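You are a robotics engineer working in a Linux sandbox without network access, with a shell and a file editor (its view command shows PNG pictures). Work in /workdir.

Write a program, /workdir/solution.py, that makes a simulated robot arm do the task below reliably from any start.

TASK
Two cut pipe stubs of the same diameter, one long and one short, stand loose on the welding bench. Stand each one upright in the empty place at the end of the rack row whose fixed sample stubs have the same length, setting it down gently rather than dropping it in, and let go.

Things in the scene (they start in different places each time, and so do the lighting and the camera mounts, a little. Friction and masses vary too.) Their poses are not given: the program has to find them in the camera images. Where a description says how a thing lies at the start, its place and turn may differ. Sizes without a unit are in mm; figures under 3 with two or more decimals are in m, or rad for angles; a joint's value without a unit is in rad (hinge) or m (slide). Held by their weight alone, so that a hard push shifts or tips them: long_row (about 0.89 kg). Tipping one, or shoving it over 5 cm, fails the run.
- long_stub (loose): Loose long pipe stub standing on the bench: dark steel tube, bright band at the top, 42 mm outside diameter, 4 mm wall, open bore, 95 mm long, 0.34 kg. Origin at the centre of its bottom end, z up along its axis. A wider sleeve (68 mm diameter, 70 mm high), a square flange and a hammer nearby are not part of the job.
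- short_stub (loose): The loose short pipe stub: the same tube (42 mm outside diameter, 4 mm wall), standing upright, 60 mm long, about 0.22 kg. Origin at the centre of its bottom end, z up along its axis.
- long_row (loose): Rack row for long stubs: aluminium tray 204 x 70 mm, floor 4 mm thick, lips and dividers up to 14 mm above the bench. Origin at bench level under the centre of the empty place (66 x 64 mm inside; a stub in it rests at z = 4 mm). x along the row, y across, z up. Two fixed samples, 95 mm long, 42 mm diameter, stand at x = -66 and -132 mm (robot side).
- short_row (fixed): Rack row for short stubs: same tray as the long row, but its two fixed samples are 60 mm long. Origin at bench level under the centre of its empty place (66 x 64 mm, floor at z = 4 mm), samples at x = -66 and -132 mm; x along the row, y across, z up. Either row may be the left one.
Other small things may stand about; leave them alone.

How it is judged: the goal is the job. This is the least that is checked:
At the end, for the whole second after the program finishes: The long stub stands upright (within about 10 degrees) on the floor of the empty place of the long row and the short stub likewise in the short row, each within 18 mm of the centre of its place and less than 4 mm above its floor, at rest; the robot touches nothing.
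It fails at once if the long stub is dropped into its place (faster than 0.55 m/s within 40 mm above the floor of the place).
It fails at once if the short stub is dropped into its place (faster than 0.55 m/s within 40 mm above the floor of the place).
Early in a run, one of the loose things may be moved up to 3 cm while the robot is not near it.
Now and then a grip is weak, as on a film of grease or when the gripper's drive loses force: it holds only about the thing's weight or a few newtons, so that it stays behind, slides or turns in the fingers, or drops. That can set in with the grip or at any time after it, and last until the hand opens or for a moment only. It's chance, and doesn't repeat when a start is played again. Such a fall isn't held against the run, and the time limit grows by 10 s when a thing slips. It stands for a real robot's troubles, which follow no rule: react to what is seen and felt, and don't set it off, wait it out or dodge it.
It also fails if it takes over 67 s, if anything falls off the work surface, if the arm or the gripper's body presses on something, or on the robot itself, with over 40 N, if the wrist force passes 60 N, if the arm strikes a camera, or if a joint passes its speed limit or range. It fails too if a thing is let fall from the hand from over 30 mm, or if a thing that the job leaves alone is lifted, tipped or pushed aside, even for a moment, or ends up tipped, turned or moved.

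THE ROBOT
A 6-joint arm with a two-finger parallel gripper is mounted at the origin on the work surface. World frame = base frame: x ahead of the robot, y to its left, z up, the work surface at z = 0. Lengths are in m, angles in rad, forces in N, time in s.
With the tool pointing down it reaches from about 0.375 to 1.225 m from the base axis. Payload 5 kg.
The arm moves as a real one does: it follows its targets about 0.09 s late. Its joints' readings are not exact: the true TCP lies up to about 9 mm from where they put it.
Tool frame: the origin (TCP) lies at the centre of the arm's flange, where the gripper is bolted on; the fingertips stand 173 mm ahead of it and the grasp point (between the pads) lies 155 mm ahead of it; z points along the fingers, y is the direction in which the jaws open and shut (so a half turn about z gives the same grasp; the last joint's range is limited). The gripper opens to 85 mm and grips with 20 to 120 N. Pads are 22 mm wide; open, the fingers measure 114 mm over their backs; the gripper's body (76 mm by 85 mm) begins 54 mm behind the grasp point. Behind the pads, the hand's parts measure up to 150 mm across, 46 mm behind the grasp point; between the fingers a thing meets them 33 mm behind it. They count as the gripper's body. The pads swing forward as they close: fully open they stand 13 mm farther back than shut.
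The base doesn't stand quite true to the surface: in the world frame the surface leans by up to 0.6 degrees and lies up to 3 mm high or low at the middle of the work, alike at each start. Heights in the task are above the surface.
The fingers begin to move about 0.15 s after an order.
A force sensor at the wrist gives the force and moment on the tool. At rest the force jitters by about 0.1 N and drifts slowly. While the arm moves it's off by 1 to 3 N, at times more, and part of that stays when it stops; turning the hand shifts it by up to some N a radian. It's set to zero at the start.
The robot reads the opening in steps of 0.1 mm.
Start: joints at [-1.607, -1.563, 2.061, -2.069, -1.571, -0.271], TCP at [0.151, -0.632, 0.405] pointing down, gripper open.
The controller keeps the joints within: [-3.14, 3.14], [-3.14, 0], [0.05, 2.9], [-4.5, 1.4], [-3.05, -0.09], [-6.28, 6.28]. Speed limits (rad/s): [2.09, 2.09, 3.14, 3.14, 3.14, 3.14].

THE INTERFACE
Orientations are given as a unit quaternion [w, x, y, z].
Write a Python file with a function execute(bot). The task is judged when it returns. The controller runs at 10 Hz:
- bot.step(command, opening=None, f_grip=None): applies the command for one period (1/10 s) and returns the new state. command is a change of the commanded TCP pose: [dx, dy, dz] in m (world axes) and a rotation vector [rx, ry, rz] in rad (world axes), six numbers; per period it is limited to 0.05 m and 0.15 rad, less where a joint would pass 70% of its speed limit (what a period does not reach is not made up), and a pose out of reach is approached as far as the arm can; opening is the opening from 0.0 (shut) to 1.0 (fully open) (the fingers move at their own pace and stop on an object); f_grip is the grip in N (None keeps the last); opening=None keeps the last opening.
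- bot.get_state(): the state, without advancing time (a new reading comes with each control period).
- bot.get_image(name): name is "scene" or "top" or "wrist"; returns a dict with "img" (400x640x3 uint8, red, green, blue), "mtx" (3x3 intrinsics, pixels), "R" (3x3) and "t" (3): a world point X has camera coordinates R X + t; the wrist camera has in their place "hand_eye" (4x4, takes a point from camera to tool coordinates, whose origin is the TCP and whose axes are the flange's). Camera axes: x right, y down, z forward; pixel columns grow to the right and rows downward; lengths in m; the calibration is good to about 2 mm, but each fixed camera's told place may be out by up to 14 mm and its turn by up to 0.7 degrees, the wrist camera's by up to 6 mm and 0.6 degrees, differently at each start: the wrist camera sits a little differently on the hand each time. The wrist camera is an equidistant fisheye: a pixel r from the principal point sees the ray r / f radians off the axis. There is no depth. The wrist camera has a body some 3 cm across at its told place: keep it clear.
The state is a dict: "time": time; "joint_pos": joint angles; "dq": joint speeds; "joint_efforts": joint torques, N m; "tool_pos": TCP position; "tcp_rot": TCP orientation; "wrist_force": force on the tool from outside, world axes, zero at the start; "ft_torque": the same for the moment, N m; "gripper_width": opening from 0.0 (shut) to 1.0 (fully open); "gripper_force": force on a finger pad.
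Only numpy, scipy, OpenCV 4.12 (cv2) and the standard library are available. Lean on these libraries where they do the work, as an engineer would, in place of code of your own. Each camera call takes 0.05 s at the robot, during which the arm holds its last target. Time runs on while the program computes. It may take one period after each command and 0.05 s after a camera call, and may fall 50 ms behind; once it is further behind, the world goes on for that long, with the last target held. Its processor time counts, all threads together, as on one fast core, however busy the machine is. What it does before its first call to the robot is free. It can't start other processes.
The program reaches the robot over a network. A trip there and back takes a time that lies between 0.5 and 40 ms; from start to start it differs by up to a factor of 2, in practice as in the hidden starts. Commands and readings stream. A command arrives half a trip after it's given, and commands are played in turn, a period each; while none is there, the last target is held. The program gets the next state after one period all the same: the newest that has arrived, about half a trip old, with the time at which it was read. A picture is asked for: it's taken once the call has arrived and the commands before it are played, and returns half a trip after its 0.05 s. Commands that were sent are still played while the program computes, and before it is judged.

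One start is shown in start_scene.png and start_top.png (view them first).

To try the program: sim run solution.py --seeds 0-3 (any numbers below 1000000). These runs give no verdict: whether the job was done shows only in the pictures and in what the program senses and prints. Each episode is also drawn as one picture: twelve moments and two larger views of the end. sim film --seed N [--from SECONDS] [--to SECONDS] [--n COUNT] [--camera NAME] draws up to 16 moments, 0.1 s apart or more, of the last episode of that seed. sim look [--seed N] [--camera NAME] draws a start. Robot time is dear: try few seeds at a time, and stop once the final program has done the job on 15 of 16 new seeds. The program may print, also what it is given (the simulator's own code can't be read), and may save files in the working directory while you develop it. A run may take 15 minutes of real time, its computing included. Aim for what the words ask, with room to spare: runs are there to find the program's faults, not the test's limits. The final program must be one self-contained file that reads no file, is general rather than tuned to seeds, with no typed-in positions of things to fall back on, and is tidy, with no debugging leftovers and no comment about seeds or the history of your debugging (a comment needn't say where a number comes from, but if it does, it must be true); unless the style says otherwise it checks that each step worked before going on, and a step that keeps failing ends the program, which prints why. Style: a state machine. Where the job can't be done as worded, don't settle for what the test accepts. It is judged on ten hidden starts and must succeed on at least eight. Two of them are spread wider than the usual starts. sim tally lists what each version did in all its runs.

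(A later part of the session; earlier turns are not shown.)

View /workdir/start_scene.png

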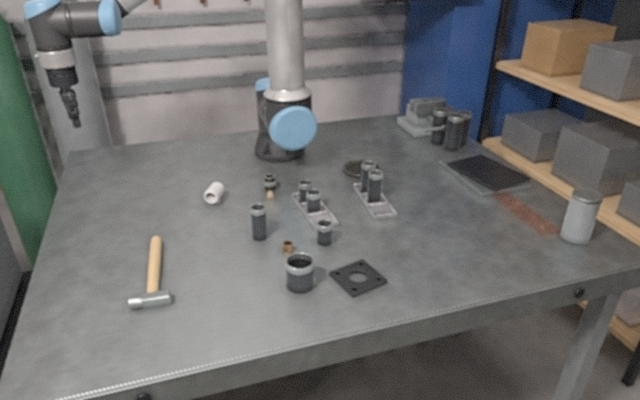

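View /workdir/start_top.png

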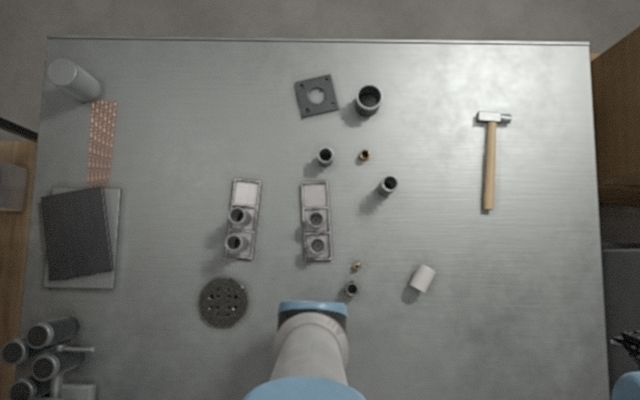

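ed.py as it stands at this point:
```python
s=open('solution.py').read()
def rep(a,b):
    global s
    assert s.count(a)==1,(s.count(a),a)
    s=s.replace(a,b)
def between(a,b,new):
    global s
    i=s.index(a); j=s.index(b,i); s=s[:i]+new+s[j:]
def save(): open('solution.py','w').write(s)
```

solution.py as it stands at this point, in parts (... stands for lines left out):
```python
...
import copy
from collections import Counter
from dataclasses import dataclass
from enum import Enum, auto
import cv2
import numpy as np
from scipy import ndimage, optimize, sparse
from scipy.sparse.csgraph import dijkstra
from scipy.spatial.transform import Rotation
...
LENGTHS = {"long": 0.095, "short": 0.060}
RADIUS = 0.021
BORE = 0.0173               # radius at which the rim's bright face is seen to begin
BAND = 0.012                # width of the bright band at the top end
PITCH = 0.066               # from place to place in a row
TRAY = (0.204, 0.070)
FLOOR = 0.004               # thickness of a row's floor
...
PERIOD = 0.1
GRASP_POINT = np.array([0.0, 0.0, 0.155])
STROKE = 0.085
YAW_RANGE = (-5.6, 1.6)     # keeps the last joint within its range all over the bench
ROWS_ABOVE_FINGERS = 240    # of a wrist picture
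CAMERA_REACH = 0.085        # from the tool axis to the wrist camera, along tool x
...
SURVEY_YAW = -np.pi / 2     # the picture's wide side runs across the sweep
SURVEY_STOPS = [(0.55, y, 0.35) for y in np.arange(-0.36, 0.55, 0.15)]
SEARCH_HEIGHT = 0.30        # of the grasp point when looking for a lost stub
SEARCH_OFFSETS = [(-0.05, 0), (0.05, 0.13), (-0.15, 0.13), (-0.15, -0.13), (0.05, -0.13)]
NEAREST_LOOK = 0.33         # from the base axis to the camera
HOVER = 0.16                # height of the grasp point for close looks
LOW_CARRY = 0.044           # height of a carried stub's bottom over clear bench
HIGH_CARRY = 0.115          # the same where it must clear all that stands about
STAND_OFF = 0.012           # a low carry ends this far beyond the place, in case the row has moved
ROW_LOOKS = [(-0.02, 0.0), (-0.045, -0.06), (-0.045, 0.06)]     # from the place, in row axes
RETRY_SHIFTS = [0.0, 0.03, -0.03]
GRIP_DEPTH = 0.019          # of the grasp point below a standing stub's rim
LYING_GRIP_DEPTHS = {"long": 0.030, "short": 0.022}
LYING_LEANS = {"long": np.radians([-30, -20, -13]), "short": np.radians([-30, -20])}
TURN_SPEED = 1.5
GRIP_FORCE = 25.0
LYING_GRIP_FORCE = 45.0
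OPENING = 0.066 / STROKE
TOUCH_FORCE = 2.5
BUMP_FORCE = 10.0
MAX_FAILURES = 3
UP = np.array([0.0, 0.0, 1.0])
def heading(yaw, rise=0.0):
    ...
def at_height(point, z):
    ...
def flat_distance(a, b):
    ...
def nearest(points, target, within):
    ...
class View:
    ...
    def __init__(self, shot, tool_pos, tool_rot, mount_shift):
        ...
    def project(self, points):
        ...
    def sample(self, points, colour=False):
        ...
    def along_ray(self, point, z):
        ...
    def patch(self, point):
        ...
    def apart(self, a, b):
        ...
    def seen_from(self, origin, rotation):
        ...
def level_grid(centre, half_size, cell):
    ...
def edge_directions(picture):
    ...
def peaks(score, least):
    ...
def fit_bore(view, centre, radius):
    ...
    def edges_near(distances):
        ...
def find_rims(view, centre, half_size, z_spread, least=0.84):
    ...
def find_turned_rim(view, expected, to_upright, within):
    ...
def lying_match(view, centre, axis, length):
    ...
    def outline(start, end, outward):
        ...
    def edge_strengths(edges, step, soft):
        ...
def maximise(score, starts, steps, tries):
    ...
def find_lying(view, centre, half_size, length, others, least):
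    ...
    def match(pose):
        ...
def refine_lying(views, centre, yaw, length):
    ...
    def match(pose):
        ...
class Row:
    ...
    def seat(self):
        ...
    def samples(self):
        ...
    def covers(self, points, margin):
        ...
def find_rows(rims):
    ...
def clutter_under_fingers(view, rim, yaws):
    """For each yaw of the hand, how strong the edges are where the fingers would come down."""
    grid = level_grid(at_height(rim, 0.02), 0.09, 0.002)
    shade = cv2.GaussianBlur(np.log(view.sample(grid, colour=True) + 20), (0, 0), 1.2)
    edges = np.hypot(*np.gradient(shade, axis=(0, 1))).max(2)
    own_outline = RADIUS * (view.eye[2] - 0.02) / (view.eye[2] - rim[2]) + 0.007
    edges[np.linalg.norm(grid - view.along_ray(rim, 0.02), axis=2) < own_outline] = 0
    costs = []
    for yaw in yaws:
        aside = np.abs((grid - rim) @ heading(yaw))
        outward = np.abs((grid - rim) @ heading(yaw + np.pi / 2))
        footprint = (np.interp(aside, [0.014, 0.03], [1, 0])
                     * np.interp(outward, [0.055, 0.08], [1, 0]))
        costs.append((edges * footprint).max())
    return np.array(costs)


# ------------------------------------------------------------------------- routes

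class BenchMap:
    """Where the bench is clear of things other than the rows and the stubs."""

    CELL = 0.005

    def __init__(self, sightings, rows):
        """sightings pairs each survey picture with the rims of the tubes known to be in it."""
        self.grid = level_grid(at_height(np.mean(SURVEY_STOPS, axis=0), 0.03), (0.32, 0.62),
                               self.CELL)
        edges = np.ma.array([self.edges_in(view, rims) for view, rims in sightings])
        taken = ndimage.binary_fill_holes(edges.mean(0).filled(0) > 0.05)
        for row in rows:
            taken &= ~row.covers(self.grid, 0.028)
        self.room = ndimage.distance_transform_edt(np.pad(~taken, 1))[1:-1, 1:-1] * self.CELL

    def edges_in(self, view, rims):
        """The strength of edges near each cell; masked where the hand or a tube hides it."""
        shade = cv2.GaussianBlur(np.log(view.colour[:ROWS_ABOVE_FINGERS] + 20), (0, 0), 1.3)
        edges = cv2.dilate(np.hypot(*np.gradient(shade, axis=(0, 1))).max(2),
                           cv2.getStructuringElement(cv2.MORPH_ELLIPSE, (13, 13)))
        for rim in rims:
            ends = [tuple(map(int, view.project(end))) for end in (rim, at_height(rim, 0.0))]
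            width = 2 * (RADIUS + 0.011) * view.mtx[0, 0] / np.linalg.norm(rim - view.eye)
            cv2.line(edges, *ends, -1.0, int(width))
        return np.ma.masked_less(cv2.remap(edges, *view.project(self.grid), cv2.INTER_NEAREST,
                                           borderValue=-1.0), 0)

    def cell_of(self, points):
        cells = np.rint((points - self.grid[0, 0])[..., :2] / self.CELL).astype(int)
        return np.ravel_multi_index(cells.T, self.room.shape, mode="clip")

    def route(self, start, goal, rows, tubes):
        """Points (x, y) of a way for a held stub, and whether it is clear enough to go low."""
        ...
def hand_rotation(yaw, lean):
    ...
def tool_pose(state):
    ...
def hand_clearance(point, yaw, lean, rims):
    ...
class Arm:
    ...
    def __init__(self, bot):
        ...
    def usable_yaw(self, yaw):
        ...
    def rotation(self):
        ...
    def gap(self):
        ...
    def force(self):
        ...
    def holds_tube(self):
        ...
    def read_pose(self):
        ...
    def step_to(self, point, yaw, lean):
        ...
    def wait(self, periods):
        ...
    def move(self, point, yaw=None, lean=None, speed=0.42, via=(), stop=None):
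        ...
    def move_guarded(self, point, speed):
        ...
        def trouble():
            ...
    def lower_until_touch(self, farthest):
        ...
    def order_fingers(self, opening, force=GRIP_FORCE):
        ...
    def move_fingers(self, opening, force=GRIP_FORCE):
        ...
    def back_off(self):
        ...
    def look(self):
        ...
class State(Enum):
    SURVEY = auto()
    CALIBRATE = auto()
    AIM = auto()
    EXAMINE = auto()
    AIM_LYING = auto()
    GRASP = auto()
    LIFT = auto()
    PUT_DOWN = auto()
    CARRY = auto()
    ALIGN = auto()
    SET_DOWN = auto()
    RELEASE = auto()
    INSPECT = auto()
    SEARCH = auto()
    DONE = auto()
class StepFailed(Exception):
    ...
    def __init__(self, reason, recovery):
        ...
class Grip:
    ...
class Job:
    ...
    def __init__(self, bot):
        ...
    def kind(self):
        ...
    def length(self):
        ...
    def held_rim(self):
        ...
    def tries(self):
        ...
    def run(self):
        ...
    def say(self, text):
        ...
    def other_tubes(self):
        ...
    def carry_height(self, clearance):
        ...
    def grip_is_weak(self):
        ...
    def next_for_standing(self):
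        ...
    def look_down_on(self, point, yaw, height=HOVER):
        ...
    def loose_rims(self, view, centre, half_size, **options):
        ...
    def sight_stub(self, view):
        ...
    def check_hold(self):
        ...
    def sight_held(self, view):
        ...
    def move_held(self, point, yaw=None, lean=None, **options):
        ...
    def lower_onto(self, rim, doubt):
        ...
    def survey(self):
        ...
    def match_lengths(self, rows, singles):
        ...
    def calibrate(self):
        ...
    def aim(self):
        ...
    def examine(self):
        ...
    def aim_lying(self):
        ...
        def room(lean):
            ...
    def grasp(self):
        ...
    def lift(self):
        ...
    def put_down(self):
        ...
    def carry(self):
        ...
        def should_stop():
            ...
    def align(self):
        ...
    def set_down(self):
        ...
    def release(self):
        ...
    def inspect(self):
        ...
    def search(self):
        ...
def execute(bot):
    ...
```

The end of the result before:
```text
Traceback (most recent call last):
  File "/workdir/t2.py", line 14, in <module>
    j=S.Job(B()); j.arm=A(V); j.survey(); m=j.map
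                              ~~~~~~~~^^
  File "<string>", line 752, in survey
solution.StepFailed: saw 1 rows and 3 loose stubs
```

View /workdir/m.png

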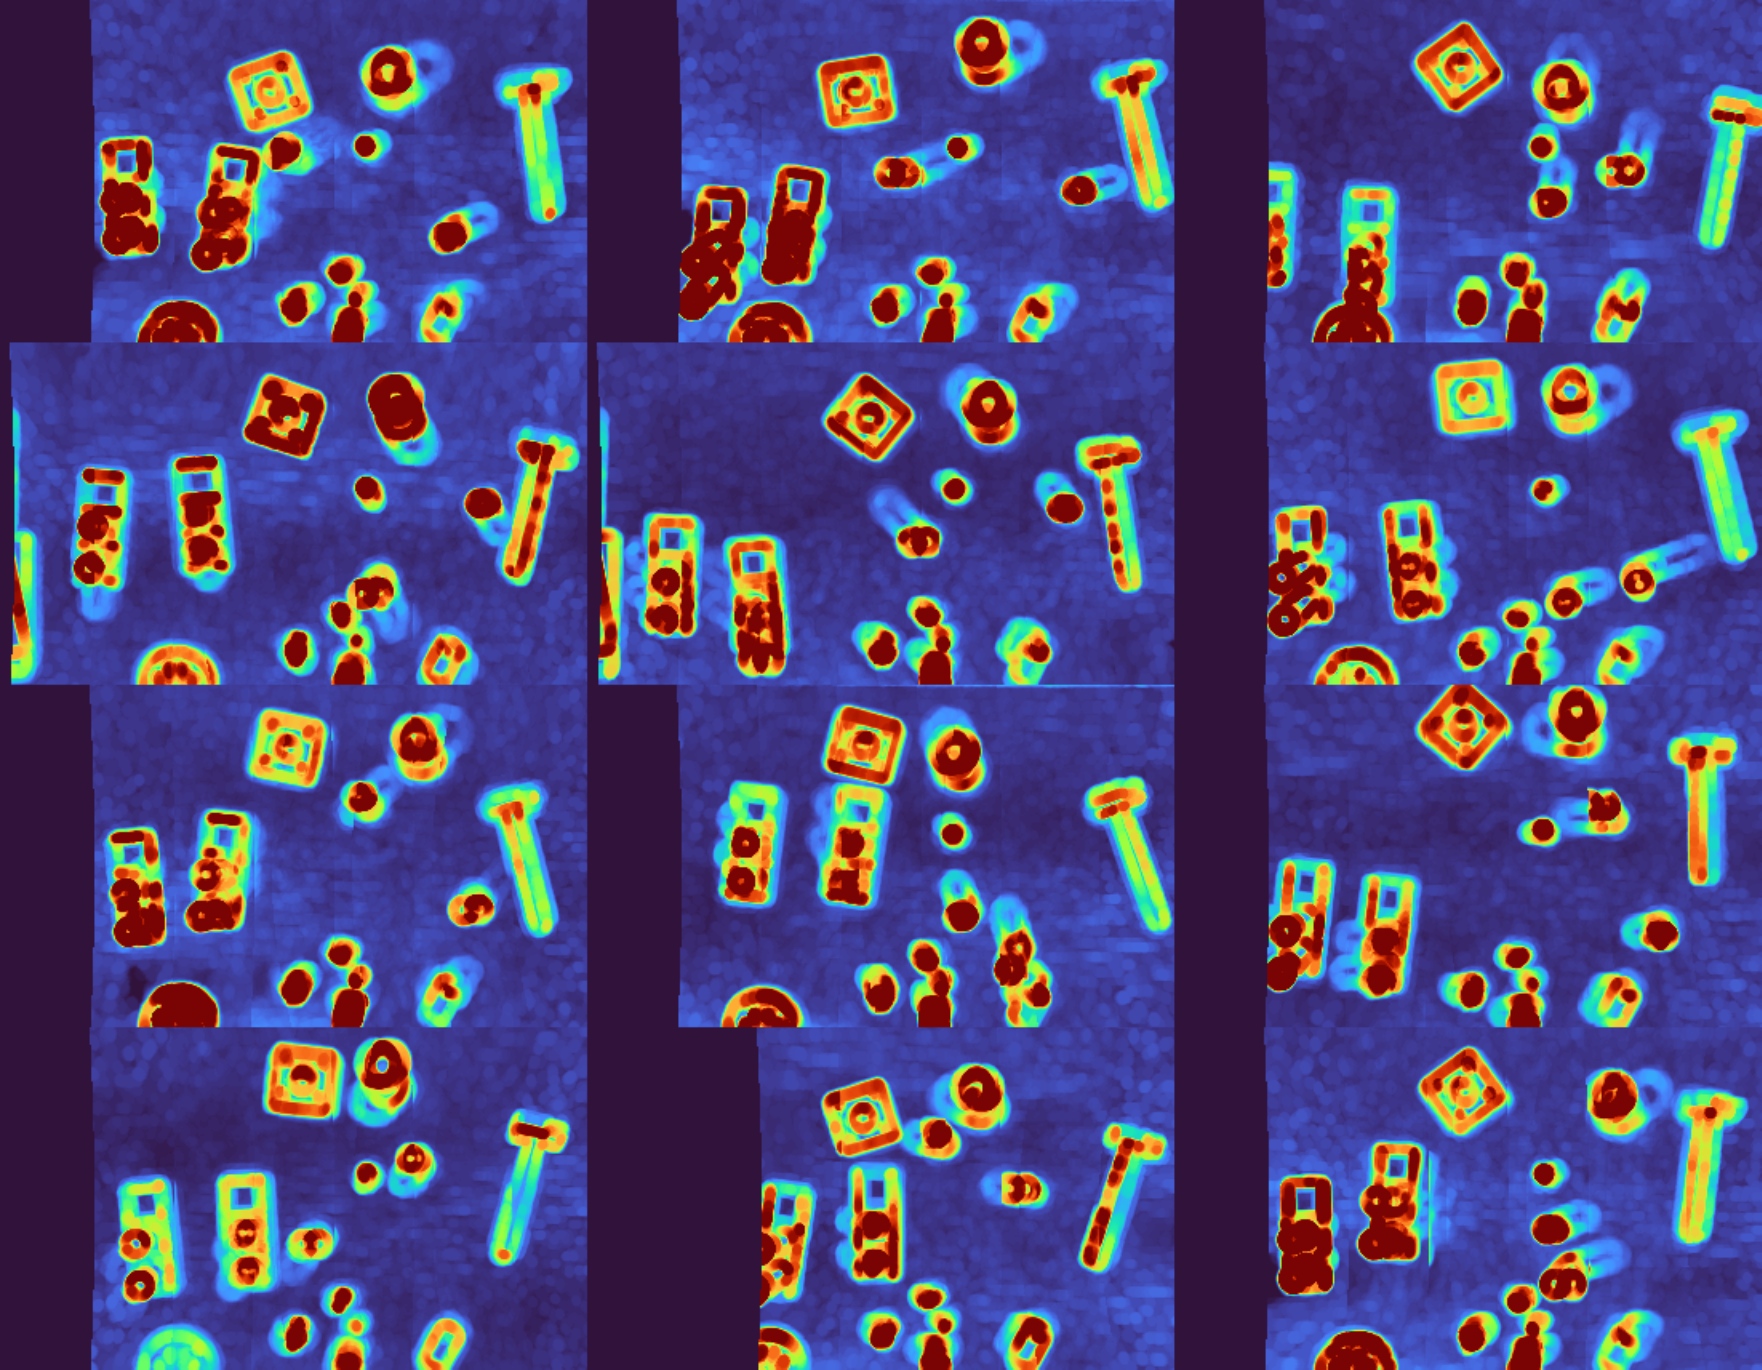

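```bash
cd /workdir; python3 - <<'E'
from ed import *
rep('''        edges = np.ma.array([self.edges_in(view, rims) for view, rims in sightings])
        taken = ndimage.binary_fill_holes(edges.mean(0).filled(0) > 0.05)
''','''        edges = np.array([self.edges_in(view, rims) for view, rims in sightings])
        outlines = np.ma.masked_less(edges, 0).mean(0).filled(0) > 0.055
        taken = ndimage.binary_fill_holes(outlines) | (edges == self.UNSEEN).all(0)
''')
rep("    CELL = 0.005\n","    CELL = 0.005\n    BEHIND_TUBE, UNSEEN = -1.0, -2.0\n")
rep("; masked where the hand or a tube hides it.",", or BEHIND_TUBE or UNSEEN.")
rep("*ends, -1.0,","*ends, self.BEHIND_TUBE,")
between("        return np.ma.masked_less(cv2.remap","    def cell_of",'''        return cv2.remap(edges, *view.project(self.grid), cv2.INTER_NEAREST, borderValue=self.UNSEEN)

''')
save()
E
sed -i "s/'a72aca'/'4b6694'/" t2.py; OPENBLAS_NUM_THREADS=1 python3 t2.py
```

View /workdir/m.png

```text
0.015843917999999846
b22bca 0.86 256 [584.2 165.5  29.1] [77.9 -4.4] [0.86, 0.56]
b22bca 0.86 256 [583.6 165.4  29.7] [77.9 -6.8] [0.84, 0.84]
9d677a 0.85 44 [622.6 -49.7  27.6] [43.3 -1.2] [0.86, 0.74]
24695b 0.87 140 [516.7 -20.9  25.7] [140.7   2.7] [0.87, 0.81]
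4b6694 0.91 31 [719.   27.5  26.8] [30.7  1.9] [0.91, 0.7]
68252d 0.78 347 [536.4 155.2  27.4] [345.4   4.9] [0.74, 0.57]
eaa82a 0.9 178 [580.9 300.8  34.5] [176.8  -3.4] [0.92, 0.64]
86ea6d 0.85 1 [574.  181.1  29.7] [359.9   0.3] [0.85, 0.66]
2ef838 0.53 267 [660.5  14.5  41.9] [267.1  -0. ] [0.48, 0.4]
```

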